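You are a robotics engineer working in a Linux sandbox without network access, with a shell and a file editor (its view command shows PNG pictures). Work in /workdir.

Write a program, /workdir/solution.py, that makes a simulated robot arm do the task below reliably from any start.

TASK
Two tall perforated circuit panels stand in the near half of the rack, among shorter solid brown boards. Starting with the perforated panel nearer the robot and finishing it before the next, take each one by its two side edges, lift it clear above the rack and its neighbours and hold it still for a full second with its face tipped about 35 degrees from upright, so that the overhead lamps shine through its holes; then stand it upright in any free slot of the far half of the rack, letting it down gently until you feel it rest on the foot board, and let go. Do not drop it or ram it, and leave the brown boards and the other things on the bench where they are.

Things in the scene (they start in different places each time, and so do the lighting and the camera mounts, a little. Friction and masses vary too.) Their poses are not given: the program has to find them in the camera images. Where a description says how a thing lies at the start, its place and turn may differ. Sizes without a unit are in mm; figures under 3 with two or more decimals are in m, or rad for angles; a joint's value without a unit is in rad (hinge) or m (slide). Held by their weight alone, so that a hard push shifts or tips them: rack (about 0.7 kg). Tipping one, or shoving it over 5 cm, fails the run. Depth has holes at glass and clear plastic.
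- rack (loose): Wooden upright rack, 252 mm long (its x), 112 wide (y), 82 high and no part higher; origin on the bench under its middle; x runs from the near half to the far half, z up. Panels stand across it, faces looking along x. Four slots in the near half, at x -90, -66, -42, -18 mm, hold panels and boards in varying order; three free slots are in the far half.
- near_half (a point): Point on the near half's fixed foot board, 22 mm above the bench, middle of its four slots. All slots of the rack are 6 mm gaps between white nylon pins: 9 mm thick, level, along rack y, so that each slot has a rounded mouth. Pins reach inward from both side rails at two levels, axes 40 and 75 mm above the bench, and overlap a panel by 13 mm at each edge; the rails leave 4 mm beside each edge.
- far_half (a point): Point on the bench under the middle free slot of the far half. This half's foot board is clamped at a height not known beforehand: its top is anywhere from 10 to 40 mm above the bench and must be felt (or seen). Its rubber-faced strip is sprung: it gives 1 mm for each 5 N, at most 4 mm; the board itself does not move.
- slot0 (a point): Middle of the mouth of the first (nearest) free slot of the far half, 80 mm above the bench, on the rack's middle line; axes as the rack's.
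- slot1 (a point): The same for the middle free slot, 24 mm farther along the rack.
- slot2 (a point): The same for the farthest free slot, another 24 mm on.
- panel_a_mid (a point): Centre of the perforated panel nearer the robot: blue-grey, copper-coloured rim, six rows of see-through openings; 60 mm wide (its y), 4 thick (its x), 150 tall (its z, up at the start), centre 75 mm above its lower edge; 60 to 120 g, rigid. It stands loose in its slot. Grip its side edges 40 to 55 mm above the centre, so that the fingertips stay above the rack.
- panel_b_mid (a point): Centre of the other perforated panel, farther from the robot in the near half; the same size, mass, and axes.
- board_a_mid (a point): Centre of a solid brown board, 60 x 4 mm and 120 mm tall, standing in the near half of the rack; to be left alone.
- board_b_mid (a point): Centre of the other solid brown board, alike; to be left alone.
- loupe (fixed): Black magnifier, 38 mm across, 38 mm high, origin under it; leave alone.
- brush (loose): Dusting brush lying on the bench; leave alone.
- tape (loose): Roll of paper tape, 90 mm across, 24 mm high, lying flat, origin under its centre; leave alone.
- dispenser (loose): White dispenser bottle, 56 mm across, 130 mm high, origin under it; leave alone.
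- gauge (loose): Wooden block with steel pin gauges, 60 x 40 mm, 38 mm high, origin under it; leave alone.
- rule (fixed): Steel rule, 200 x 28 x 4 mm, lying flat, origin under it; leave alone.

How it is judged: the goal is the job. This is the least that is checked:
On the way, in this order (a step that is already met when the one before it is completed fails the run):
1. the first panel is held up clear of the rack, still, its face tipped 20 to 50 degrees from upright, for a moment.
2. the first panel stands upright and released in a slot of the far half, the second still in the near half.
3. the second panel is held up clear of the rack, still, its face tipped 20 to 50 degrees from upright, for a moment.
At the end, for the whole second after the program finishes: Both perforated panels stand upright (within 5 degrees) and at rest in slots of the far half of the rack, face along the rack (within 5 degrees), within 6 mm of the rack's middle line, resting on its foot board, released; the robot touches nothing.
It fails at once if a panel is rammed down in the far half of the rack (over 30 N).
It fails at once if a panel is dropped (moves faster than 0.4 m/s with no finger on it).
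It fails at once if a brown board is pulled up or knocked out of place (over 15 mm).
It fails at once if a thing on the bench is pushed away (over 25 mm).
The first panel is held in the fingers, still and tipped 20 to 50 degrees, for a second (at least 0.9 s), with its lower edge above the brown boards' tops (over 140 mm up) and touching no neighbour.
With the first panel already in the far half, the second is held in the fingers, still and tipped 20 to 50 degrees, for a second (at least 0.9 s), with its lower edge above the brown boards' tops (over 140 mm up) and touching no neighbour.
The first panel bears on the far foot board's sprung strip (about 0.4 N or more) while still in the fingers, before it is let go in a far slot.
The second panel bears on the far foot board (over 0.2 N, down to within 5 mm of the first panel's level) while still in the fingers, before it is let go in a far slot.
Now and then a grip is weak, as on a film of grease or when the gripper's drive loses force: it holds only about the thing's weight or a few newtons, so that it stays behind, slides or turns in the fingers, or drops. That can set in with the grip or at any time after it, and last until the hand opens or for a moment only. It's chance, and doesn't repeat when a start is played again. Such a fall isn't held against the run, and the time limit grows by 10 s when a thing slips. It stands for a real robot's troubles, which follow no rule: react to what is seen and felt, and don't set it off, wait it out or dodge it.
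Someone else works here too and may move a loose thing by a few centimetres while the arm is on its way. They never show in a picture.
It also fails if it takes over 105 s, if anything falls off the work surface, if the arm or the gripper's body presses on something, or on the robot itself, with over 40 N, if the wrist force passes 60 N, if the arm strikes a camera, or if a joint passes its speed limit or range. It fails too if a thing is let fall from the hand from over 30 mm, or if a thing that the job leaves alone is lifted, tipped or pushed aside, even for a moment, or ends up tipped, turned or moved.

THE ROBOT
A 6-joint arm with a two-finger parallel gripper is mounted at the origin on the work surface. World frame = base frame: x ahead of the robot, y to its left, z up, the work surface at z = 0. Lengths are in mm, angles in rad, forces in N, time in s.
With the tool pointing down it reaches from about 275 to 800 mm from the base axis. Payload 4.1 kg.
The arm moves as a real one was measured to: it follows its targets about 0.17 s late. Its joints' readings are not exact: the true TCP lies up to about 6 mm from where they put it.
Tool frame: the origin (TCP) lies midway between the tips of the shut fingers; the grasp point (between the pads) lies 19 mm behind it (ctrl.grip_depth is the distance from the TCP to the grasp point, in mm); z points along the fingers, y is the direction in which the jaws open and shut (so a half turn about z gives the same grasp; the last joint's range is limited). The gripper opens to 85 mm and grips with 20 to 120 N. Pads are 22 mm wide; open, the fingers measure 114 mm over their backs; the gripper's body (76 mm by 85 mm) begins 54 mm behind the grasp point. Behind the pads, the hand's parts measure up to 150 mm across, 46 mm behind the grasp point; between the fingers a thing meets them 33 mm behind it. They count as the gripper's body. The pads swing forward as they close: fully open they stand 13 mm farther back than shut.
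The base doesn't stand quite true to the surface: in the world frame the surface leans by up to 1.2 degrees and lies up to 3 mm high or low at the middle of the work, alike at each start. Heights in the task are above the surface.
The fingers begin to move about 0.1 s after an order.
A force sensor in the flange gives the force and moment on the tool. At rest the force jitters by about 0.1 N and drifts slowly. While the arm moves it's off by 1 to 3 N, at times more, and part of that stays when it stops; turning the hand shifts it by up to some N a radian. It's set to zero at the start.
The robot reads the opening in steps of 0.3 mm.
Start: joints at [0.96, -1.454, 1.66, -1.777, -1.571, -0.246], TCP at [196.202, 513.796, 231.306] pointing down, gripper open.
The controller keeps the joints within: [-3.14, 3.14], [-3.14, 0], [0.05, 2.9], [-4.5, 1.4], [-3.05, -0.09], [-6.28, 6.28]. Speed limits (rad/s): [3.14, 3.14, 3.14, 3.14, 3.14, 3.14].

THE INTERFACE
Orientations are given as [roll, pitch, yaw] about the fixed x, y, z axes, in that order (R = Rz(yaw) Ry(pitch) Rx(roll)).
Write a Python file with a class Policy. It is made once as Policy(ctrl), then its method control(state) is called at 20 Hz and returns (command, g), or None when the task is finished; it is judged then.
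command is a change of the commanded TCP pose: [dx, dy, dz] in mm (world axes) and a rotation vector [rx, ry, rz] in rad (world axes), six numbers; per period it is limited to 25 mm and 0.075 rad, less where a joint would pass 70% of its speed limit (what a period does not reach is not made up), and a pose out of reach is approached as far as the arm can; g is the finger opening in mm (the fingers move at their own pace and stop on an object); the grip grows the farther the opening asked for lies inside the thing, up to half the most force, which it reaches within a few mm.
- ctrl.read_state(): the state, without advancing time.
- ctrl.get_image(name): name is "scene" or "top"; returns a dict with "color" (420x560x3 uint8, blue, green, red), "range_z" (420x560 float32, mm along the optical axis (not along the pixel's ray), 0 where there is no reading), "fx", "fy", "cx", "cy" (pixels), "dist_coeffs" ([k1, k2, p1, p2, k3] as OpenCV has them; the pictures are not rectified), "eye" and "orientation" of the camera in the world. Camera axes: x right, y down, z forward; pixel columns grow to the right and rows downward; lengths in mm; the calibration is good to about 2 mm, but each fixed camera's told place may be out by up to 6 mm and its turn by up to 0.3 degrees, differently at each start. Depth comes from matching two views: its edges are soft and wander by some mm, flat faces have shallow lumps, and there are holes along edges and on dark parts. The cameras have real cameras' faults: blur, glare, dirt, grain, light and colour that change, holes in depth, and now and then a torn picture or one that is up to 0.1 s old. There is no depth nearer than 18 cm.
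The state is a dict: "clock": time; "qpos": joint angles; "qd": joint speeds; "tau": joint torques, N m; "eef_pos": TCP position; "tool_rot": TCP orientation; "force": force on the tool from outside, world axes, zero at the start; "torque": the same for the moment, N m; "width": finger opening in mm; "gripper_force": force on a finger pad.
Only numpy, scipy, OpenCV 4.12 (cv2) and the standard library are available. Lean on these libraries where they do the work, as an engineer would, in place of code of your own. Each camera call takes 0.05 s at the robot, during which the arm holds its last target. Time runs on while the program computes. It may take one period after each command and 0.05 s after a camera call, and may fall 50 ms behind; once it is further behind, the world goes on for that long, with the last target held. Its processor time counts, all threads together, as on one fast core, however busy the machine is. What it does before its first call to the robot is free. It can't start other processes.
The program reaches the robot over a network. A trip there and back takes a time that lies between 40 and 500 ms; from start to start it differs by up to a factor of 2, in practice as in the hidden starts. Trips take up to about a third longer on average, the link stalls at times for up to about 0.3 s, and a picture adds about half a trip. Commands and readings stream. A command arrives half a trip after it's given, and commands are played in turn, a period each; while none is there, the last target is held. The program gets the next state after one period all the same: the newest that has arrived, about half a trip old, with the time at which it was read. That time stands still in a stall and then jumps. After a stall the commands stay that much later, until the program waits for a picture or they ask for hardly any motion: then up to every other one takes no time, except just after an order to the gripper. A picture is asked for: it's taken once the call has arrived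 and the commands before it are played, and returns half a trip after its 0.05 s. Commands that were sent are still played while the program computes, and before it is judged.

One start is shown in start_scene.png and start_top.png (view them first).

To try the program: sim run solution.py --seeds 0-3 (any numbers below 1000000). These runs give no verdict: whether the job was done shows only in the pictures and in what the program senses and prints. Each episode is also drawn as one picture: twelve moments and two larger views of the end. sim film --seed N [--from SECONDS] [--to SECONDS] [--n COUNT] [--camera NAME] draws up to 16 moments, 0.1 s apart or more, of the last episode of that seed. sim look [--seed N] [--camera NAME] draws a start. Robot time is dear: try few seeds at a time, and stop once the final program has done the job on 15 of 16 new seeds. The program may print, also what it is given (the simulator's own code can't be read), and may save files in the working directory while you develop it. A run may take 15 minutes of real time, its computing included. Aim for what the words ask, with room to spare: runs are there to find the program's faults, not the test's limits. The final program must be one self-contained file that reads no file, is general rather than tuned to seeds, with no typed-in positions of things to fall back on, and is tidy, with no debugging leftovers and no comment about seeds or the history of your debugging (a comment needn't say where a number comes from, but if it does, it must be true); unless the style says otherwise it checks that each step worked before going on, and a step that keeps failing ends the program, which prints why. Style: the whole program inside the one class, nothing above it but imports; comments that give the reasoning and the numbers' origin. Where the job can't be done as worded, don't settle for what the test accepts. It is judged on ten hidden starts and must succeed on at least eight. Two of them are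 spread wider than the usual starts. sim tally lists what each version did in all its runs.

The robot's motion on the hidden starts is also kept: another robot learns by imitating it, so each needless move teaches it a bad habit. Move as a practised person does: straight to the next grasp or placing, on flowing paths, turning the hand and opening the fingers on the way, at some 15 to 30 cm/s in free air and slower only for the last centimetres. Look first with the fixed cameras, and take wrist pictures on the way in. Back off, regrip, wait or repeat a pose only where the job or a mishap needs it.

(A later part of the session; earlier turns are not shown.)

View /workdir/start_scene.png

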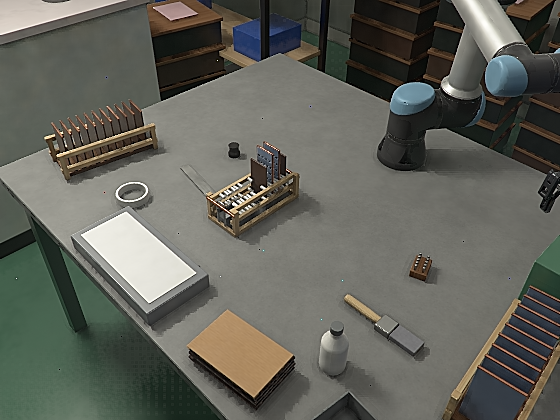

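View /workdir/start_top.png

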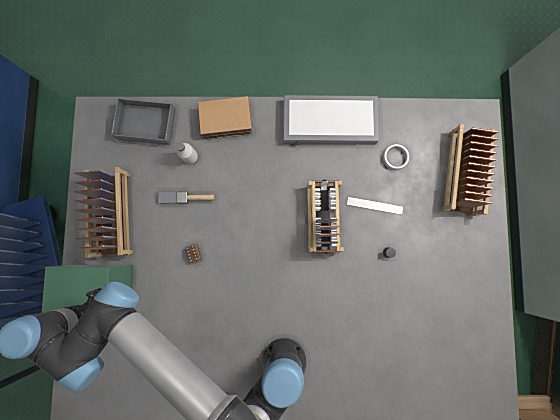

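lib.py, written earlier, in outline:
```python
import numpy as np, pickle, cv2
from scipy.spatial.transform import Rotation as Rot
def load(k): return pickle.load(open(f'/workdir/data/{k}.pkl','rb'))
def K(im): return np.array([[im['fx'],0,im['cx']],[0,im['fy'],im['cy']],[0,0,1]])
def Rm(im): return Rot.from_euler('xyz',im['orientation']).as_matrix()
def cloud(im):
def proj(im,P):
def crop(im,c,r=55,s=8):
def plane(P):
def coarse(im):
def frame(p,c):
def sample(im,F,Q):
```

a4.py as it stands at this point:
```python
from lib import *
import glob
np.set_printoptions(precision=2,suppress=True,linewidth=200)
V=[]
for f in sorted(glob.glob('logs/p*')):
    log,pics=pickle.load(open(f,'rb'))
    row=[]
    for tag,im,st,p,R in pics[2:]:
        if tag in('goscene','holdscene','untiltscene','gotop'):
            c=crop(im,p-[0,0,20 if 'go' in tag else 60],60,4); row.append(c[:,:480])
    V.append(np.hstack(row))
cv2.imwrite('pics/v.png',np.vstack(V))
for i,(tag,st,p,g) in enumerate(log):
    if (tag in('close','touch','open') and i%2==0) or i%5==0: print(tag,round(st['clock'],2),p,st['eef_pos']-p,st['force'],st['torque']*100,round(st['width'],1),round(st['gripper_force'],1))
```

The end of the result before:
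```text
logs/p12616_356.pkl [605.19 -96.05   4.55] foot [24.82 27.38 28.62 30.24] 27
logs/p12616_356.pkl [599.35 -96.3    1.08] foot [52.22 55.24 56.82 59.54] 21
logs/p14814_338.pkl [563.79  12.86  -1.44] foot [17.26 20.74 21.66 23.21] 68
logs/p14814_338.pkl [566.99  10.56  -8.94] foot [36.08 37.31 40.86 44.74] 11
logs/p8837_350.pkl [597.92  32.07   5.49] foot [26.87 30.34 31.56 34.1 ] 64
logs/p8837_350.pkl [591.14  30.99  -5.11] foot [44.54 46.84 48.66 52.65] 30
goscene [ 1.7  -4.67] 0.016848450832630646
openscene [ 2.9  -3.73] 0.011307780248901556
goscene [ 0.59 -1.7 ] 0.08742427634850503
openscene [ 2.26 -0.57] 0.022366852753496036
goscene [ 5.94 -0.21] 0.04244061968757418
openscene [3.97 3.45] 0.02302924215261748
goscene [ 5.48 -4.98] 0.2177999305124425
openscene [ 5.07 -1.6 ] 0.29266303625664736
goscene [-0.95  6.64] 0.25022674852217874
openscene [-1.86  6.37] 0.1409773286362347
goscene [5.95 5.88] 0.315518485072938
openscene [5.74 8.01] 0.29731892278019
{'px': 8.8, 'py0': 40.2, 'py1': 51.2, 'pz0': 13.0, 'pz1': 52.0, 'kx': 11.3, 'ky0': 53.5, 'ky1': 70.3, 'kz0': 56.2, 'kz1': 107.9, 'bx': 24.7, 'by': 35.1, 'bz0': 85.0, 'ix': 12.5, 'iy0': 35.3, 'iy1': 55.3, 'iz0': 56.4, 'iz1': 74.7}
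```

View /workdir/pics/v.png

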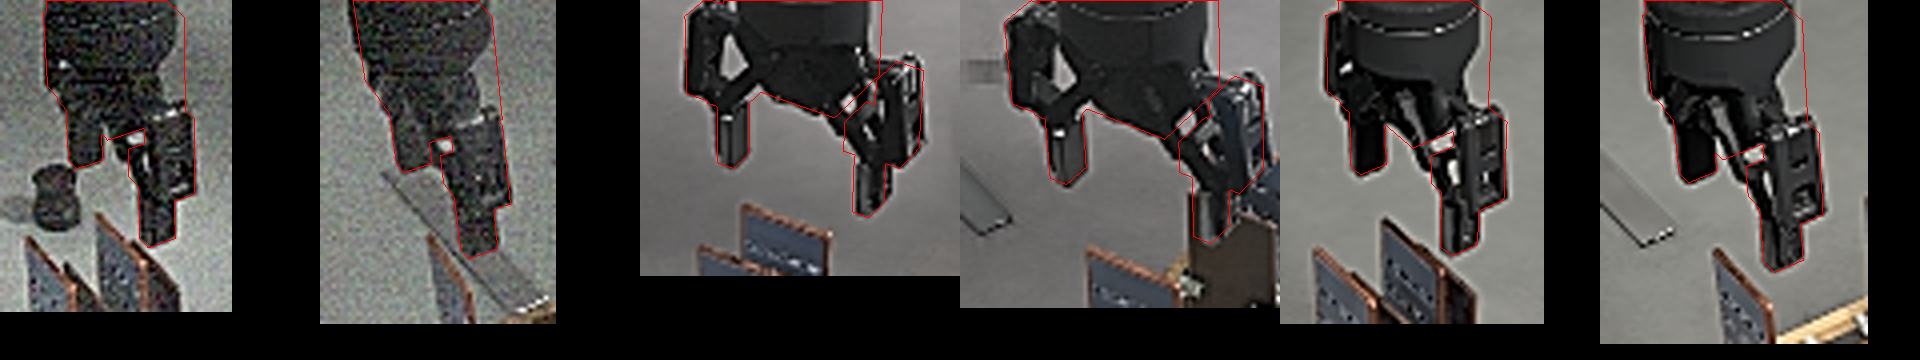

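```bash
cd /workdir; cat > solution.py <<'E'
import itertools

import cv2
import numpy as np
from scipy import ndimage
from scipy.spatial.transform import Rotation


class Policy:
    """Inspects both perforated panels and stands them in the rack's far half.

    Seeing: box models of the rack, the panels and the hand are drawn into the
    camera's view and moved until they match the picture. The slots leave only
    1 mm a side while cameras and arm may each be 6 mm out, so the hand and the
    held panel are measured against the rack in the same picture.

    Acting: the job is a generator that yields one command per period.
    Units are mm, rad, N and s. "Hand axes" are the tool's turned half a turn
    about x, so that they equal the rack's when the hand points straight down.
    """

    class Failure(Exception):
        """A step kept failing; ends the program."""

    PERIOD = 0.05
    TRIES = 3

    # The bench is alike at each start: z = a x + b y + c, the mean of planes
    # fitted to both cameras' depth in 14 starts.
    BENCH = np.array([0.0051, 0.0060, -5.8])

    # Rack and panels, from the task. The far slots' x, which it does not give,
    # was measured by fitting the box model to pictures of 14 starts.
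    NEAR_SLOTS = (-90, -66, -42, -18)
    FAR_SLOTS = (34, 58, 82)
    NEAR_FOOT = 22
    RACK_TOP = 82
    UPPER_PINS = 75
    PANEL_HEIGHT = 150
    TIP = np.radians(35)

    # Heights of the TCP over a panel's lower edge. GRIP puts the grasp point
    # 52 above the centre, which leaves 10 between the palm and the top edge.
    GRIP = 108
    HOVER = 168
    PIVOT = np.array([0, 0, 24])    # middle of the pads, when 60 apart
    # Heights of a carried panel's lower edge. Both leave room for a panel that
    # has slid some 30 mm in the fingers: over a standing panel, and the rack.
    CARRY = 202
    AIM = 118

    OPEN, SHUT = 85, 50             # 10 inside the panel gives the full grip
    FAST, SLOW = 270, 90            # mm/s in free air, and among the boards
    TURN = 0.8                      # rad/s
    # Feeling: the target runs at most LEAD below the measured pose, whatever
    # the link's delay. The arm gives about 1 mm per 10 N, so even a rigid stop
    # stays under the 30 N limit. TOUCH is above the sensor's wander (1 N).
    LEAD = 2.2
    TOUCH = 2.5

    # Materials, and their rough (brightness, red minus blue) against the bench.
    WOOD, LOW_WOOD, PIN, LOW_PIN, ROD, RIM, FACE, BOARD, DARK, HAND = range(10)
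    PALETTE = np.array([(15, 50), (0, 45), (45, 0), (15, 0), (-10, 40), (-5, 45),
                        (-10, -15), (-30, 15), (-40, 0), (-50, 0)], np.float32)
    HELD = len(PALETTE)             # added for a held panel, which is lit differently
    SUBPIXELS = 4
    FLIP = np.diag([1.0, -1.0, -1.0])

    def __init__(self, ctrl):
        self.ctrl = ctrl
        self.state = ctrl.read_state()
        self.pos = np.array(self.state["eef_pos"], float)       # commanded
        self.axes = Rotation.from_euler("xyz", self.state["tool_rot"]).as_matrix() @ self.FLIP
        self.opening = self.OPEN
        self.rack = None            # x, y, yaw as the scene camera sees it
        self.offset = None          # scene camera's coordinates minus the arm's
        self.offset_cov = None
        self.boards = []            # slots of the brown boards
        self.standing = {}          # slot -> lower edge's height, per panel
        self.foot = None            # height of the far foot board
        self.foot_margin = 8        # over twice the error of its depth reading
        self.job = self._job()

    def control(self, state):
        self.state = state
        try:
            return next(self.job, None)
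        except self.Failure as why:
            print(f"Stopped: {why}.")
            return None

    # ------------------------------------------------------------------ the job

    def _job(self):
        first, second = self._survey()
        # The farthest slot, then the nearest: 48 mm or more beside the hand.
        yield from self._transfer(first, self.FAR_SLOTS[2])
        yield from self._transfer(second, self.FAR_SLOTS[0])
        yield from self._move([self._clear_of_panel()])
        yield from self._settle()
        self._check_placed(self._look_at_rack())
        print("Both panels are inspected and stand in the far half.")

    def _transfer(self, slot, goal):
        """A panel that slips is stood down in its goal and taken afresh."""
        for _ in range(self.TRIES):
            yield from self._pick(slot)
            level = self.standing.pop(slot)
            held = yield from self._inspect(slot, level, goal)
            if held is not None and (yield from self._place(goal, held)):
                if not self._has_slipped(held):
                    return
                print("The panel slipped before it was inspected; taking it again.")
                slot = goal
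            else:
                print("The panel left the fingers; looking for it.")
                slot = yield from self._find_lost(slot, level, goal)
        raise self.Failure("the panel keeps slipping")

    def _pick(self, slot):
        level = self.standing[slot]
        yield from self._hover(slot, level)
        yield from self._move([self._pose(slot, level + self.GRIP, self.SLOW)],
                              stop=self._guard())
        for _ in range(self.TRIES):
            yield from self._settle(within=3)
            yield from self._fingers(self.SHUT)
            if not self._holding():
                raise self.Failure("the fingers closed on nothing where the panel was seen")
            if self.state["gripper_force"] > 20:    # a sound grip reads about 60
                return
            print("The grip is weak; gripping again.")
            yield from self._fingers(self.OPEN)
        raise self.Failure("the grip stays weak")

    def _hover(self, slot, level):
        """Stop over the panel and look, as the rack may have been moved meanwhile."""
        legs = [self._clear_of_panel()] if self._in_rack_frame()[2] < level + self.HOVER else []
        for _ in range(self.TRIES + 1):
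            yield from self._move(legs + [self._pose(slot, level + self.HOVER, self.FAST)])
            yield from self._settle()
            picture = self._look_at_rack()
            self._locate_hand(picture)
            # The open fingers pass a panel by 12 a side, so a smaller error
            # is taken out on the way down.
            if np.abs(self._in_rack_frame()[:2] - (slot, 0)).max() < 9:
                self._check_placed(picture)
                return
            legs = []
        raise self.Failure("the rack does not stay in one place")

    def _inspect(self, slot, level, goal):
        """Lift, tip and hold. Returns the panel's pose in the hand, or None if it is lost."""
        # The lower edge swings away from the robot, to above the goal: that
        # turns the face to the lamps and to the scene camera.
        lean = -self.TIP
        legs = [self._pose(slot, level + self.GRIP + 20, self.SLOW),
                self._pose(slot, self.CARRY + self.GRIP, self.FAST * 0.8),
                self._pose(goal + self.GRIP * np.sin(lean), self.CARRY + self.GRIP - 10,
                           self.FAST * 0.8, lean)]
        if not (yield from self._move(legs, stop=lambda: not self._holding())):
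            return None
        yield from self._settle(within=0.5)
        # The picture and the arm's lag add 0.3 s or more to this wait.
        until = self.state["clock"] + 0.85
        while self.state["clock"] < until and self._holding():
            yield self._stay()
        return self._look_at_held()

    def _place(self, goal, held):
        """Stand the held panel in a far slot and let go. False if it is lost on the way."""
        turn_upright = [self._edge_pose(goal, self.CARRY - 25, held, self.FAST * 0.8)]
        for _ in range(self.TRIES + 2):
            legs = turn_upright + [self._edge_pose(goal, self.AIM, held, self.FAST * 0.7)]
            turn_upright = []
            if not (yield from self._move(legs, stop=lambda: not self._holding())):
                return False
            yield from self._settle()
            held = self._look_at_held(with_rack=True)
            if held is None:
                return False
            # After a large correction (a slip, a moved rack) look again.
            pos, axes, _ = self._edge_pose(goal, self.AIM, held, 0)
            turn = Rotation.from_matrix(axes @ self.axes.T).magnitude()
            if np.linalg.norm((pos - self.pos)[:2]) > 15 or turn > np.radians(5):
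                continue
            level = yield from self._let_down(goal, held)
            if level is not None:
                yield from self._fingers(self.OPEN)
                self.standing[goal] = level
                return True
            if not self._holding():
                return False
            print("The panel did not go into the slot; aiming again.")
        raise self.Failure("the panel does not go into its slot")

    def _let_down(self, goal, held):
        """Lower the panel until it rests on the foot board. Returns its level, or None."""
        rack_axes = self._frame(self.rack)[0]
        zero = yield from self._wrench(2)
        start, axes, _ = self._edge_pose(goal, self.RACK_TOP + 1, held, 0)
        up = rack_axes[:, 2]

        def height(pos):
            return self.RACK_TOP + 1 + (pos - start) @ up

        yield from self._move([(start, axes, self.SLOW)], stop=lambda: not self._holding())
        speed, snags = 0, 0
        # The board is at least 10 high; a weakly held panel may also ride up
        # the 10 mm to the palm before it bears.
        while self._holding() and height(self.pos) > -6 and snags <= self.TRIES + 1:
            edge = height(self.state["eef_pos"])
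            if (self.state["force"] - zero[:3]) @ up < self.TOUCH:
                # Creep through the mouth and onto the board, hurry in between.
                floor = edge - self.LEAD
                if edge < self.UPPER_PINS + 1:
                    floor = min(floor, self.foot + self.foot_margin)
                speed = np.clip(8 * (height(self.pos) - floor), 0, min(speed + 12, self.SLOW))
                yield self._command(self.pos - up * speed * self.PERIOD, axes)
                continue
            # Take back the overshoot: a loaded strip would throw the panel up.
            speed = 0
            yield self._command(self.pos + up * (edge - 0.2 - height(self.pos)), axes)
            yield from self._wait_for_echo()
            load = (yield from self._wrench(3)) - zero
            force, moment = load[:3] @ rack_axes, load[3:] @ rack_axes
            if force[2] < 1:
                continue
            if edge < self.foot + self.foot_margin + 1:
                # The next panel finds the board within 3 mm of this one.
                if not self._has_slipped(held):
                    self.foot, self.foot_margin = edge + 0.5, 3
                return self.foot
            snags += 1
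            yield from self._move([(self.pos + up * 1.5 + rack_axes @ self._way_off(force, moment),
                                    axes, self.SLOW)])
            yield from self._wait_for_echo()
        return None

    @staticmethod
    def _way_off(force, moment):
        """The step (rack axes) that frees a lower edge caught on a pin or a rail."""
        # A rail bears on one corner, 30 mm to the side, and so adds to the
        # moment of the sideways force, which acts about 0.27 m below the flange.
        side = 1000 * (moment[0] - 0.27 * force[1]) / force[2]
        if abs(force[0]) > 0.3 * force[2] or abs(side) < 12:
            return np.array([np.copysign(1.5, force[0]), 0, 0])
        return np.array([0, -np.copysign(2.5, side), 0])

    def _find_lost(self, slot, level, goal):
        """A panel that stayed behind or fell straight stands in a slot: return that slot."""
        self.opening = self.OPEN
        yield from self._move([self._clear_of_panel()])
        yield from self._settle()
        picture = self._look_at_rack()
        for x, z in ((slot, level), (goal, self.foot)):
            if self._stands(picture, x, z):
                self.standing[x] = z
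                return x
        raise self.Failure("the panel fell and stands in no slot")

    def _check_placed(self, picture):
        for slot, level in self.standing.items():
            if slot in self.FAR_SLOTS and not self._stands(picture, slot, level):
                raise self.Failure("a panel that was let go is not seen standing in its slot")

    def _holding(self):
        """On a panel the fingers read about 59; without one they go on to SHUT."""
        return 55 < self.state["width"] < 64

    def _has_slipped(self, held):
        """A panel may lean 3.3 degrees in its slot when gripped; more is a slip."""
        return abs(held[2] + self.GRIP) > 1 or abs(held[3]) > np.radians(6)

    # -------------------------------------------------------------------- motion

    def _frame(self, rack):
        """Axes and origin of a rack that stands at (x, y, yaw) on the bench."""
        x, y, yaw = rack
        lean = Rotation.from_rotvec([self.BENCH[1], -self.BENCH[0], 0])
        axes = (lean * Rotation.from_euler("z", yaw)).as_matrix()
        return axes, np.array([x, y, self.BENCH @ (x, y, 1)])

    @staticmethod
    def _pitch(angle):
        return Rotation.from_euler("y", angle).as_matrix()

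    def _pose(self, x, z, speed, pitch=0.0):
        """A leg that takes the TCP to (x, 0, z) of the rack."""
        axes, origin = self._frame(self.rack)
        return axes @ (x, 0, z) + origin - self.offset, axes @ self._pitch(pitch), speed

    def _edge_pose(self, x, z, held, speed):
        """A leg that takes the held panel, upright, with its lower edge to (x, 0, z)."""
        pos, axes, _ = self._pose(x, z, speed, -held[3])
        return pos - axes @ held[:3], axes, speed

    def _in_rack_frame(self):
        axes, origin = self._frame(self.rack)
        return (self.pos + self.offset - origin) @ axes

    def _clear_of_panel(self):
        """A leg straight up, until the fingertips are over any panel's top."""
        rise = max(self.NEAR_FOOT, self.foot) + self.HOVER - self._in_rack_frame()[2]
        return self.pos + (0, 0, max(rise, 0)), self.axes, self.FAST * 0.6

    def _command(self, pos, axes):
        turn = Rotation.from_matrix(axes @ self.axes.T).as_rotvec()
        step = np.r_[pos - self.pos, turn]
        self.pos, self.axes = pos, axes
        return step, self.opening

    def _stay(self):
        return self._command(self.pos, self.axes)

    def _move(self, legs, stop=lambda: False):
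        """Follow legs of (position, hand axes, speed). False if stop() cut it short.

        Smoothing over half a second rounds the corners, the start and the end.
        """
        last = legs[-1][1]

        def flat(pos, axes):
            return np.r_[pos, Rotation.from_matrix(axes @ last.T).as_rotvec()]

        window = np.hanning(12)[1:-1]
        path = [flat(self.pos, self.axes)] * (len(window) - 1)
        for pos, axes, speed in legs:
            end = flat(pos, axes)
            length, turn = np.linalg.norm((end - path[-1]).reshape(2, 3), axis=1)
            steps = int(np.ceil(max(length / speed, turn / self.TURN) / self.PERIOD - 0.01))
            path.extend(np.linspace(path[-1], end, steps + 1)[1:])
        if len(path) < len(window):
            return True
        path += [path[-1]] * (len(window) - 1)
        for point in np.apply_along_axis(np.convolve, 0, path, window / window.sum(), "valid"):
            if stop():
                return False
            yield self._command(point[:3], Rotation.from_rotvec(point[3:]).as_matrix() @ last)
        return True

    def _guard(self):
        """A stop test for moves that should touch nothing (in motion the sensor errs by 3 N)."""
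        zero = self.state["force"]

        def test():
            if np.linalg.norm(self.state["force"] - zero) > 12:
                raise self.Failure("the hand ran into something")
            return False
        return test

    def _settle(self, within=None):
        """Let the arm catch up: for a picture, which queues behind the commands, its
        0.17 s lag is enough; otherwise wait until the readings show it there."""
        for period in range(40):
            if within is None:
                if period == 4:
                    return
            elif np.linalg.norm(self.state["eef_pos"] - self.pos) < within:
                return
            yield self._stay()
        raise self.Failure("the arm does not reach its target")

    def _wait_for_echo(self):
        """Wait until the readings show the arm at rest on the last, small, move."""
        for _ in range(6):
            yield self._stay()
        yield from self._settle(within=0.6)

    def _wrench(self, periods):
        """Mean force and moment over a few periods at rest."""
        readings = []
        for _ in range(periods):
            yield self._stay()
            readings.append(np.r_[self.state["force"], self.state["torque"]])
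        return np.mean(readings, axis=0)

    def _fingers(self, opening):
        """Order an opening and wait until the fingers have opened, or stopped closing."""
        self.opening = opening
        before = self.state
        for _ in range(50):
            yield self._stay()
            width = self.state["width"]
            if opening == self.OPEN:
                if width > 70:
                    return
            elif self.state["clock"] > before["clock"]:
                if width < 64 and abs(width - before["width"]) < 0.5:
                    return
                before = self.state
        raise self.Failure("the fingers do not move as ordered")

    # ------------------------------------------------------------- what is seen

    def _survey(self):
        """Find the rack, its contents and the far foot board. Returns the panels' slots."""
        for _ in range(self.TRIES):
            top, scene = self._picture("top"), self._picture("scene")
            points = self._points_over_bench(top)
            # Any filling of the near half is close enough to find the rack by.
            self._fill_near_half(self.NEAR_SLOTS[::2])
            from_top, top_match = self._locate_rack(top, self._rack_from_heights(points), 5, 2)
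            self.rack, scene_match = self._locate_rack(scene, from_top, 10, 0)
            if min(top_match, scene_match) > 0.35:
                break
        else:
            raise self.Failure("the rack is not found")

        def misfit(slots):
            self._fill_near_half(slots)
            return sum(np.log(self._misfit(picture, rack).sum())
                       for picture, rack in ((top, from_top), (scene, self.rack)))

        slots = min(itertools.combinations(self.NEAR_SLOTS, 2), key=misfit)
        self._fill_near_half(slots)

        # Until the hand is seen, the top camera is the better guide to where
        # the arm will find the rack (4.5 mm), and the bench to its height (2.3).
        self.offset = np.r_[(self.rack - from_top)[:2], 0]
        self.offset_cov = np.diag([4.5, 4.5, 2.3]) ** 2

        # The top camera sees the far foot board between the two rows of pins.
        axes, origin = self._frame(from_top)
        x, y = ((points[:, :2] - origin[:2]) @ axes[:2, :2]).T
        strip = points[(np.abs(x - 52) < 28) & (np.abs(y) < 8), 2]
        self.foot = np.clip(np.median(strip), 10, 40) if len(strip) > 10 else 40
        return slots

    def _fill_near_half(self, slots):
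        self.standing = dict.fromkeys(slots, self.NEAR_FOOT)
        self.boards = [x for x in self.NEAR_SLOTS if x not in slots]

    def _points_over_bench(self, picture):
        """Depth pixels as (x, y, height over the bench as this camera sees it)."""
        rows, cols = np.nonzero(picture["range_z"])
        rays = cv2.undistortPoints(np.c_[cols, rows].astype(np.float32)[:, None],
                                   picture["matrix"], picture["dist_coeffs"])[:, 0]
        points = np.c_[rays, np.ones(len(rays))] * picture["range_z"][rows, cols, None]
        points = points @ picture["axes"].T + picture["eye"]
        points = points[(np.abs(points[:, 0] - 540) < 400) & (np.abs(points[:, 1]) < 520)]
        flat = np.c_[points[:, :2], np.ones(len(points))]
        plane = self.BENCH
        for tolerance in (25, 10, 6):
            near = np.flatnonzero(np.abs(points[:, 2] - flat @ plane) < tolerance)[::5]
            plane = np.linalg.lstsq(flat[near], points[near, 2], rcond=None)[0]
        return np.c_[points[:, :2], points[:, 2] - flat @ plane]

    @staticmethod
    def _rack_from_heights(points):
        """Rough (x, y, yaw): two rails and a filled near half, with clear bench around."""
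        cell, reach = 4, 160
        xs, ys = np.arange(140, 941, cell), np.arange(-520, 521, cell)
        high = points[(points[:, 2] > 55) & (points[:, 2] < 190)]
        grid = np.histogram2d(high[:, 1], high[:, 0], (ys, xs))[0] > 0
        grid = ndimage.binary_closing(grid, np.ones((2, 2))).astype(np.float32)
        y, x = np.mgrid[-reach:reach + 1:cell, -reach:reach + 1:cell]
        found = []
        for yaw in np.radians(np.arange(-60, 61, 4)):
            u = x * np.cos(yaw) + y * np.sin(yaw)
            v = np.abs(y * np.cos(yaw) - x * np.sin(yaw))
            solid = (np.abs(u) < 122) & (v < 48) & ((v > 20) | (np.abs(u + 55) < 45))
            around = (np.abs(u) < 146) & (v < 76) & ((np.abs(u) > 128) | (v > 54))
            template = (solid - 0.8 * around).astype(np.float32) / np.float32(solid.sum())
            _, score, _, (col, row) = cv2.minMaxLoc(cv2.matchTemplate(grid, template, cv2.TM_CCORR))
            found.append((score, xs[col] + reach + cell / 2, ys[row] + reach + cell / 2, yaw))
        return np.array(max(found)[1:])

    def _locate_rack(self, picture, guess, pixels, turns, extra=()):
        """Search some pixels and 3-degree turns around a guess. Returns pose and match."""
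        def model(rack):
            return [self._rack_faces(picture, rack)]

        def anchor(rack):
            axes, origin = self._frame(rack)
            return origin + 60 * axes[:, 2]

        guesses = [guess + (0, 0, np.radians(3 * k)) for k in range(-turns, turns + 1)]
        rack, match = self._search(picture, model, anchor, guesses, pixels)
        window = self._window(picture, model(rack))
        return self._refine(picture, lambda p: model(p) + list(extra), rack,
                            (1, 1, 0.01), window), match

    def _look_at_rack(self, picture=None, extra=()):
        """Update the rack's pose, searching wide if it has moved. Returns the picture."""
        for _ in range(self.TRIES):
            picture = picture or self._picture("scene")
            rack, match = self._locate_rack(picture, self.rack, 35, 0, extra)
            if match < 0.35 or np.linalg.norm((rack - self.rack) * (1, 1, 120)) > 3:
                rack, match = self._locate_rack(picture, self.rack, 35, 7, extra)
            if match > 0.35:
                self.rack = rack
                return picture
            picture = None
        raise self.Failure("the rack is no longer seen")

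    def _locate_hand(self, picture):
        """Correct the camera-to-arm offset across the line of sight, from the open fingers."""
        tcp = self.pos + self.offset
        across = np.linalg.svd([tcp - picture["eye"]])[2][1:]

        def anchor(shift):
            return tcp + shift @ across

        def model(shift):
            return self._hand_faces(picture, anchor(shift), self.OPEN)

        box = np.array(list(itertools.product((-16, 16), (-75, 75), (5, 80)))) @ self.axes.T
        shift, match = self._search(picture, model, anchor, [np.zeros(2)], 8,
                                    self._window(picture, [(box + tcp, None)]))
        if match < 0.3:
            return
        rack = [self._rack_faces(picture, self.rack)]
        shift = self._refine(picture, lambda p: rack + model(p), shift, (1, 1),
                             self._window(picture, [(box + anchor(shift), None)]))
        # Kalman update, taking the picture as good to 1 mm. The arm's error
        # changes a little from place to place, so some doubt is put back.
        gain = self.offset_cov @ across.T @ np.linalg.inv(across @ self.offset_cov @ across.T + np.eye(2))
        self.offset = self.offset + gain @ shift
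        self.offset_cov = self.offset_cov - gain @ across @ self.offset_cov + across.T @ across

    def _look_at_held(self, with_rack=False):
        """The held panel in hand axes: its lower edge's (x, y, z) and its pitch; None if lost."""
        for _ in range(self.TRIES):
            if not self._holding():
                return None
            picture = self._picture("scene")
            held, faces = self._locate_held(picture)
            if held is not None:
                if with_rack:
                    self._look_at_rack(picture, faces)
                return held
            yield_state = self.ctrl.read_state()
            self.state = yield_state
        raise self.Failure("the panel in the fingers is not seen")

    def _locate_held(self, picture):
        """Fit (x, z, pitch) of the panel, which is centred between the fingers."""
        tcp = self.pos + self.offset
        far, body, near = self._hand_faces(picture, tcp, 60)

        def anchor(p):
            return tcp + self.axes @ (p[0], 0, p[1])

        def panel(p):
            boxes = self._panel_boxes(0, 0, self.HELD)
            return [self._faces(picture, boxes, self.axes @ self._pitch(p[2]), anchor(p))]

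        def model(p):
            return [far] + panel(p) + [body, near]

        # A weakly held panel swings about the pads, at most until it hangs
        # plumb, and slides down: search from 15 mm below its place.
        tipped = np.arcsin(-self.axes[2, 0])
        low, high = sorted((0, -tipped))
        pitches = np.radians(3) * np.arange(round(np.degrees(low) / 3) - 2, round(np.degrees(high) / 3) + 3)
        reach = self.PIVOT[2] + self.GRIP + 15
        guesses = [np.r_[(self.PIVOT - reach * self._pitch(a)[:, 2])[::2], a] for a in pitches]
        p, match = self._search(picture, panel, anchor, guesses, 10)
        if match < 0.25:
            return None, None
        rack = [self._rack_faces(picture, self.rack)]
        p = self._refine(picture, lambda q: rack + model(q), p, (1, 1, 0.01),
                         self._window(picture, panel(p)))

        # One picture cannot tell "lower" from "nearer the camera". Unless the
        # panel has plainly slid, its height in the hand is known from the pick,
        # so follow the line of sight to that height: this finds its y.
        edge = np.array([p[0], 0, p[1]])
        if abs(p[1] + self.GRIP) < 5.5:
            sight = (anchor(p) - picture["eye"]) @ self.axes
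            edge -= sight * (p[1] + self.GRIP) / sight[2]
        return np.r_[edge, p[2]], model(p)

    def _stands(self, picture, slot, level):
        """Whether a panel in this slot explains the picture better than none."""
        known = self.standing
        others = {x: z for x, z in known.items() if x != slot}
        hand = self._hand_faces(picture, self.pos + self.offset, self.OPEN)
        axes, origin = self._frame(self.rack)
        above_rack = np.array(list(itertools.product(
            (slot,), (-30, 30), (self.RACK_TOP + 20, level + self.PANEL_HEIGHT)))) @ axes.T + origin
        window = self._window(picture, [(above_rack, None)], 4)
        misfits = []
        for self.standing in (others, {**others, slot: level}):
            misfits.append(self._misfit(picture, self.rack, hand, window).sum())
        self.standing = known
        return misfits[1] < 0.9 * misfits[0]

    # ---------------------------------------------------------------- box models
    # A box is (x range, y range, z range, material). Sizes that the task does
    # not give were fitted to pictures; round parts are slimmer as boxes.

    def _panel_boxes(self, x, level, shade=0):
        """A copper-coloured slab with the blue-grey field inset on its +x face."""
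        top = level + self.PANEL_HEIGHT
        return [((x - 2, x + 2), (-29.5, 29.5), (level, top), self.RIM + shade),
                ((x + 2, x + 2), (-27, 27), (level + 3, top - 3), self.FACE + shade)]

    def _rack_faces(self, picture, rack):
        axes, origin = self._frame(rack)
        eye = (picture["eye"] - origin) @ axes
        boxes = [((-104, 104), (-32, 32), (12, 22), self.DARK)]
        for s in (-1, 1):
            boxes += [((-106, 106), (44 * s, 56 * s), (0, 13), self.LOW_WOOD),
                      ((115 * s, 121 * s), (-44, 44), (0, 13), self.LOW_WOOD),
                      ((-114, 114), (34 * s, 44 * s), (33, 44), self.LOW_WOOD),
                      ((-114, 114), (34 * s, 44 * s), (69.5, 79.5), self.WOOD),
                      ((114.5 * s, 120.5 * s), (-48, 48), (67.5, 73.5), self.ROD)]
            boxes += [((106 * e, 119 * e), (44 * s, 56 * s), (0, 82), self.WOOD) for e in (-1, 1)]
            for x, side in itertools.product(self.NEAR_SLOTS + self.FAR_SLOTS, (-7.5, 7.5)):
                boxes += [((x + side - 3.2, x + side + 3.2), (17 * s, 34 * s), (z - 3.2, z + 3.2), pin)
                          for z, pin in ((40, self.LOW_PIN), (self.UPPER_PINS, self.PIN))]
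        boxes += [((x - 2, x + 2), (-29.5, 29.5), (22, 142), self.BOARD) for x in self.boards]
        for x, level in self.standing.items():
            slab, field = self._panel_boxes(x, level)
            if eye[0] < x:
                field = ((x - 2, x - 2),) + field[1:]
            boxes += [slab, field]

        def paint_order(box):
            """The base first, then from the far side to the near side."""
            x, y = sum(box[0]) / 2, sum(box[1]) / 2
            return box[2][1] > 22, -abs((y if abs(y) > 34 else 0) - eye[1]), -abs(x - eye[0])

        return self._faces(picture, sorted(boxes, key=paint_order), axes, origin)

    def _hand_faces(self, picture, tcp, width):
        """The finger farther from the camera, the body, and the nearer finger."""
        inward = (self.OPEN - width) / 2
        forward = 8 * inward / 12.5     # the pads swing 8 forward from 85 to 60
        parts = ((8.8, 40.2, 51.2, 13, 52), (12.5, 35.3, 55.3, 56.4, 74.7), (11.3, 53.5, 70.3, 56.2, 108))
        nearer = np.sign((picture["eye"] - tcp) @ self.axes[:, 1])
        far, near = ([((-x, x), (s * (y0 - inward), s * (y1 - inward)), (z0 - forward, z1 - forward), self.HAND)
                      for x, y0, y1, z0, z1 in parts] for s in (-nearer, nearer))
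        body = [((-24.7, 24.7), (-35, 35), (85, 150), self.HAND)]
        return [self._faces(picture, boxes, self.axes, tcp) for boxes in (far, body, near)]

    @staticmethod
    def _faces(picture, boxes, axes, origin):
        """The faces turned to the camera: world corners, and a label per material and side."""
        spans = np.sort([box[:3] for box in boxes], axis=2).astype(float)
        eye = (picture["eye"] - origin) @ axes
        size = spans[..., 1] - spans[..., 0]
        beyond = eye > spans[..., 1]
        has_area = np.roll(size, 1, axis=1) * np.roll(size, 2, axis=1) > 0
        box, axis = np.nonzero((beyond | (eye < spans[..., 0])) & has_area)
        square = np.array([(0, 0, 0), (0, 1, 0), (0, 1, 1), (0, 0, 1)])
        ends = np.stack([np.roll(square, a, axis=1) for a in range(3)])[axis]
        ends[np.arange(len(box)), :, axis] = beyond[box, axis, None]
        corners = spans[box[:, None, None], np.arange(3), ends]
        labels = 1 + 3 * np.array([b[3] for b in boxes])[box] + axis
        return corners.reshape(-1, 3) @ axes.T + origin, labels

    # ------------------------------------------------- matching models to pictures

    def _picture(self, name):
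        """A picture with its geometry and two band-passed channels (brightness,
        red minus blue), which drop most of the lighting, glare and grain."""
        picture = dict(self.ctrl.get_image(name))
        picture["axes"] = Rotation.from_euler("xyz", picture["orientation"]).as_matrix()
        picture["matrix"] = np.array([[picture["fx"], 0, picture["cx"]],
                                      [0, picture["fy"], picture["cy"]], [0, 0, 1]])
        mixed = cv2.transform(picture["color"].astype(np.float32), np.array([[0.2, 0.2, 0.2], [-1, 0, 1]]))
        picture["detail"] = self._band_pass(mixed, 0.7)
        return picture

    @staticmethod
    def _band_pass(image, blur):
        image = cv2.GaussianBlur(image, (0, 0), blur)
        return image - cv2.GaussianBlur(image, (0, 0), 4)

    @staticmethod
    def _project(picture, points):
        local = (np.reshape(points, (-1, 3)) - picture["eye"]) @ picture["axes"]
        return cv2.projectPoints(local, np.zeros(3), np.zeros(3),
                                 picture["matrix"], picture["dist_coeffs"])[0][:, 0]

    def _window(self, picture, parts, margin=7):
        """Pixel box (left, top, right, bottom) around a model."""
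        pixels = self._project(picture, np.concatenate([points for points, _ in parts]))
        return np.r_[pixels.min(axis=0) - margin, pixels.max(axis=0) + margin + 1].astype(int)

    @staticmethod
    def _crop(picture, window):
        """The detail inside a window; blank where that leaves the picture."""
        shift = np.float32([[1, 0, -window[0]], [0, 1, -window[1]]])
        return cv2.warpAffine(picture["detail"], shift, tuple(window[2:] - window[:2]), flags=cv2.INTER_NEAREST)

    def _draw(self, picture, parts, window):
        """Paint the faces' labels, finer than the pixels."""
        points, labels = (np.concatenate(column) for column in zip(*parts))
        corners = (self._project(picture, points) - window[:2] + 0.5) * self.SUBPIXELS - 0.5
        canvas = np.zeros((window[2:] - window[:2])[::-1] * self.SUBPIXELS, np.uint8)
        for quad, label in zip(np.int32(np.round(corners * 16)).reshape(-1, 4, 2), labels.tolist()):
            cv2.fillConvexPoly(canvas, quad, label, cv2.LINE_8, 4)
        return canvas

    def _shade(self, canvas, colours):
        """What the camera would make of a drawing with these colours."""
        size = (canvas.shape[1] // self.SUBPIXELS, canvas.shape[0] // self.SUBPIXELS)
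        image = cv2.LUT(cv2.merge([canvas, canvas]), colours[:, None])
        return self._band_pass(cv2.resize(image, size, interpolation=cv2.INTER_AREA), 0.9)

    def _best_colours(self, canvas, detail):
        """Each label's colour by least squares, so that no lighting is assumed."""
        labels = np.flatnonzero(np.bincount(canvas.ravel())[1:]) + 1
        cover = [cv2.resize(cv2.compare(canvas, int(label), cv2.CMP_EQ), detail.shape[1::-1],
                            interpolation=cv2.INTER_AREA) for label in labels]
        basis = np.stack([self._band_pass(c / np.float32(255), 0.9).ravel() for c in cover])
        colours = np.zeros((256, 2), np.float32)
        colours[labels] = np.linalg.solve(basis @ basis.T + 0.3 * np.eye(len(labels)),
                                          basis @ detail.reshape(-1, 2))
        return colours

    def _misfit(self, picture, rack, extra=(), window=None):
        """Squared difference, per pixel, between the picture and the rack as it is believed filled."""
        parts = [self._rack_faces(picture, rack)] + list(extra)
        if window is None:
            axes, origin = self._frame(rack)
            near_half = np.array(list(itertools.product((-92, -16), (-30, 30), (100, 172))))
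            window = self._window(picture, [(near_half @ axes.T + origin, None)])
        canvas, detail = self._draw(picture, parts, window), self._crop(picture, window)
        return (detail - self._shade(canvas, self._best_colours(canvas, detail))) ** 2

    def _search(self, picture, model, anchor, guesses, pixels, window=None):
        """Slide each guess, in rough colours, over the picture. Returns the best and its
        correlation. The first two parameters are shifts, which move anchor(parameters)."""
        colours = np.zeros((256, 2), np.float32)
        colours[1:1 + 6 * self.HELD] = np.tile(np.repeat(self.PALETTE, 3, axis=0), (2, 1))
        best = (-1, None, None)
        for guess in guesses:
            parts = model(guess)
            box = self._window(picture, parts, 4) if window is None else window
            template = self._shade(self._draw(picture, parts, box), colours)
            area = self._crop(picture, box + np.array([-1, -1, 1, 1]) * pixels)
            _, match, _, corner = cv2.minMaxLoc(cv2.matchTemplate(area, template, cv2.TM_CCORR_NORMED))
            if match > best[0]:
                best = (match, guess, np.subtract(corner, pixels))
        match, guess, shift = best
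        units = np.eye(len(guess))[:2]
        spots = self._project(picture, [anchor(guess), *(anchor(guess + unit) for unit in units)])
        return guess + np.linalg.solve((spots[1:] - spots[0]).T, shift) @ units, match

    def _refine(self, picture, model, start, steps, window):
        """Gauss-Newton on the difference between drawing and picture, with Cauchy
        weights against whatever the model lacks."""
        detail = self._crop(picture, window)
        p = np.array(start, float)
        for iteration in range(6):
            canvas = self._draw(picture, model(p), window)
            if iteration % 3 == 0:
                colours = self._best_colours(canvas, detail)
                slopes = np.stack([
                    (self._shade(self._draw(picture, model(p + step), window), colours)
                     - self._shade(self._draw(picture, model(p - step), window), colours)).ravel() / 2
                    for step in np.diag(steps)])
            error = detail - self._shade(canvas, colours)
            squared = (error ** 2).sum(axis=2).ravel()
            weighted = slopes * np.repeat(1 / (1 + squared / (6 * squared.mean())), 2)
            change = np.linalg.solve(weighted @ slopes.T + 1e-3 * np.eye(len(p)), weighted @ error.ravel())
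            p += change * steps
            if np.abs(change).max() < 0.1:
                break
        return p
E
cat > off.py <<'E'
import solution,pickle,glob,time,numpy as np,cv2
from lib import load
cv2.setNumThreads(1)
np.set_printoptions(precision=2,suppress=True,linewidth=200)
class C:
    def __init__(s,d): s.d=d
    def read_state(s): return dict(eef_pos=[0,0,0],tool_rot=[np.pi,0,0],width=59)
    def get_image(s,n): return s.d[n]
class P(solution.Policy):
    def _search(s,*a,**k):
        r=super()._search(*a,**k); s.ms.append(round(r[1],2)); return r
def mk(d):
    p=P(C(d)); p.ms=[]; return p
if __name__=='__main__':
  res=pickle.load(open('res.pkl','rb'))
  for k in range(14):
    d=load(f'c{k}'); p=mk({n:d[n][0] for n in('top','scene')}); t=time.time(); sl=p._survey()
    print(k,sl,res[k,'top'][2],p.rack*[1,1,57.3],res[k,'scene'][0][2]*57.3,p.offset,round(p.foot,1),p.ms,round(time.time()-t,2))
  for f in sorted(glob.glob('logs/p*')):
    log,pics=pickle.load(open(f,'rb'))
    p=mk({'top':pics[0][1],'scene':pics[1][1]}); sl=p._survey(); print(f,p.rack,p.offset,p.foot)
    for tag,im,st,pos,R in pics[2:]:
        p.ctrl.d['scene']=im; p.pos=pos; p.axes=R@p.FLIP; p.ms=[]; t=time.time(); o=None
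        if tag=='goscene': pic=p._look_at_rack(); p._locate_hand(pic); o=p.offset,p._in_rack_frame(),p._stands(pic,sl[0],22),p._stands(pic,82,22); p.standing.pop(sl[0])
        elif tag in('holdscene','untiltscene'): o=p._look_at_held(tag=='untiltscene')*[1,1,1,57.3]
        elif tag=='openscene': pic=p._look_at_rack(); o=p._stands(pic,sl[0],22),p._stands(pic,82,p.foot)
        else: continue
        print('  ',tag,p.rack*[1,1,57.3],o,p.ms,round(time.time()-t,2))
E
OMP_NUM_THREADS=1 python3 off.py
```

```text
0 (-90, -42) (0, 2) [574.96   9.14  13.04] 12.937861535077644 [ 9.74 -3.78  0.  ] 21.6 [0.77, 0.67] 0.36
1 (-66, -18) (1, 3) [ 592.99 -100.77  -13.91] -14.062824679703146 [-16.06  -3.62   0.  ] 27.1 [0.64, 0.66] 0.36
2 (-66, -18) (1, 3) [594.71  41.52 -11.54] -12.088675328836539 [-3.74  8.98  0.  ] 32.4 [0.73, 0.71] 0.29
3 (-66, -18) (1, 3) [550.46 -14.46  -5.99] -6.0221957253103815 [ 0.58 -4.86  0.  ] 23.8 [0.69, 0.65] 0.37
4 (-66, -42) (1, 2) [ 611.57 -129.48    2.44] 2.5354304136170644 [1.6  4.78 0.  ] 29.2 [0.74, 0.74] 0.35
5 (-90, -42) (0, 2) [592.2  -67.4  -12.08] -12.12295994722352 [ 1.84 -1.54  0.  ] 34.9 [0.77, 0.63] 0.33
6 (-66, -18) (1, 3) [521.93  27.65  -3.47] -3.5522331811792487 [5.74 1.31 0.  ] 18.6 [0.68, 0.55] 0.31
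7 (-90, -18) (0, 3) [582.49 181.01  -7.87] -7.940114766827788 [-3.11  3.69  0.  ] 35.3 [0.66, 0.63] 0.32
Traceback (most recent call last):
  File "/workdir/off.py", line 17, in <module>
    d=load(f'c{k}'); p=mk({n:d[n][0] for n in('top','scene')}); t=time.time(); sl=p._survey()
                                                                                  ~~~~~~~~~^^
  File "/workdir/solution.py", line 408, in _survey
    raise self.Failure("the rack is not found")
solution.Policy.Failure: the rack is not found
```

```bash
cd /workdir; sed -i 's/> 0.35/> 0.25/' solution.py; sed -i "s/res\[k,'scene'\]\[0\]\[2\]\*57.3,/res[k,'scene'][0]*[1,1,57.3],p.rack[:2]-p.offset[:2]-res[k,'top'][0][:2],/" off.py; OMP_NUM_THREADS=1 python3 off.py
```

```text
0 (-90, -42) (0, 2) [574.96   9.14  13.04] [570.64   4.57  12.94] [1.35 0.07] [ 9.74 -3.78  0.  ] 21.6 [0.77, 0.67] 0.37
1 (-66, -18) (1, 3) [ 592.99 -100.77  -13.91] [596.2  -95.63 -14.06] [ 3.62 -0.99] [-16.06  -3.62   0.  ] 27.1 [0.64, 0.66] 0.37
2 (-66, -18) (1, 3) [594.71  41.52 -11.54] [585.22  31.61 -12.09] [0.47 0.36] [-3.74  8.98  0.  ] 32.4 [0.73, 0.71] 0.35
3 (-66, -18) (1, 3) [550.46 -14.46  -5.99] [549.89 -15.7   -6.02] [-0.93 -0.17] [ 0.58 -4.86  0.  ] 23.8 [0.69, 0.65] 0.36
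4 (-66, -42) (1, 2) [ 611.57 -129.48    2.44] [ 611.49 -130.68    2.54] [ 0.74 -0.15] [1.6  4.78 0.  ] 29.2 [0.74, 0.74] 0.33
5 (-90, -42) (0, 2) [592.2  -67.4  -12.08] [592.26 -66.91 -12.12] [-0.81  0.39] [ 1.84 -1.54  0.  ] 34.9 [0.77, 0.63] 0.35
6 (-66, -18) (1, 3) [521.93  27.65  -3.47] [522.48  27.7   -3.55] [ 1.36 -0.06] [5.74 1.31 0.  ] 18.6 [0.68, 0.55] 0.35
7 (-90, -18) (0, 3) [582.49 181.01  -7.87] [583.13 182.17  -7.94] [-1.52 -0.93] [-3.11  3.69  0.  ] 35.3 [0.66, 0.63] 0.36
8 (-66, -18) (1, 3) [601.54 164.48   8.17] [599.   161.79   8.07] [0.97 0.07] [3.83 2.4  0.  ] 27.2 [0.69, 0.29] 0.37
9 (-66, -42) (1, 2) [ 510.16 -109.35    8.  ] [ 505.34 -115.15    7.86] [ 0.92 -0.23] [-6.98  4.95  0.  ] 30.6 [0.69, 0.65] 0.39
10 (-90, -18) (1, 3) [589.47 -45.98 -10.37] [584.33 -53.53 -10.4 ] [ 1.18 -0.52] [0.1  7.02 0.  ] 30.1 [0.72, 0.67] 0.35
11 (-90, -42) (0, 2) [525.39  30.44  -9.21] [523.05  27.15  -9.47] [ 0.31 -0.16] [ 2.92 -0.38  0.  ] 34.7 [0.8, 0.64] 0.37
12 (-90, -42) (0, 2) [547.11  93.38 -13.48] [548.66  94.63 -13.53] [-0.32 -0.31] [ 4.27 -3.65  0.  ] 24.4 [0.67, 0.53] 0.39
13 (-90, -42) (0, 2) [552.1  -15.39  -7.03] [552.54 -15.98  -6.9 ] [1.12 0.14] [-7.89 -1.78  0.  ] 14.4 [0.82, 0.77] 0.35
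logs/p12616_356.pkl [593.58 -99.93  -0.24] [-13.13  -3.4    0.  ] 28.89771780961197
   goscene [593.5  -99.89 -13.93] (array([-10.72,  -3.28,  -0.58]), array([-67.72,   0.04, 189.65]), np.True_, np.False_) [0.74, 0.45] 0.1
   holdscene [593.5  -99.89 -13.93] [   0.22    0.   -142.      0.41] [0.41] 0.07
   untiltscene [593.51 -99.9  -13.92] [   2.68   -0.96 -108.     -0.07] [0.29, 0.72] 0.13
   openscene [593.51 -99.94 -13.88] (np.False_, np.True_) [0.7] 0.08
logs/p14814_338.pkl [574.91   9.14   0.23] [ 9.69 -3.81  0.  ] 21.653206783055772
   goscene [574.91   9.17  13.04] (array([ 6.64,  5.19, -1.41]), array([-91.06,   8.43, 188.67]), np.True_, np.False_) [0.65, 0.5] 0.11
   holdscene [574.91   9.17  13.04] [   2.67   -4.74 -108.     -6.37] [0.43] 0.11
   untiltscene [574.54   9.49  12.61] [   1.16   -1.62 -108.     -0.08] [0.36, 0.54] 0.13
   openscene [574.63  10.27  12.84] (np.False_, np.True_) [0.53] 0.1
logs/p8837_350.pkl [594.65  41.52  -0.2 ] [-3.75  9.01  0.  ] 31.503918421035642
   goscene [594.81  41.4  -11.57] (array([ 1.44,  9.56, -1.37]), array([-64.86,   0.29, 188.72]), np.True_, np.False_) [0.77, 0.54] 0.15
   holdscene [594.81  41.4  -11.57] [  -2.53    1.16 -108.      0.17] [0.4] 0.08
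Traceback (most recent call last):
  File "/workdir/off.py", line 25, in <module>
    elif tag in('holdscene','untiltscene'): o=p._look_at_held(tag=='untiltscene')*[1,1,1,57.3]
                                              ~~~~~~~~~~~~~~~^^^^^^^^^^^^^^^^^^^^
  File "/workdir/solution.py", line 535, in _look_at_held
    raise self.Failure("the panel in the fingers is not seen")
solution.Policy.Failure: the panel in the fingers is not seen
```

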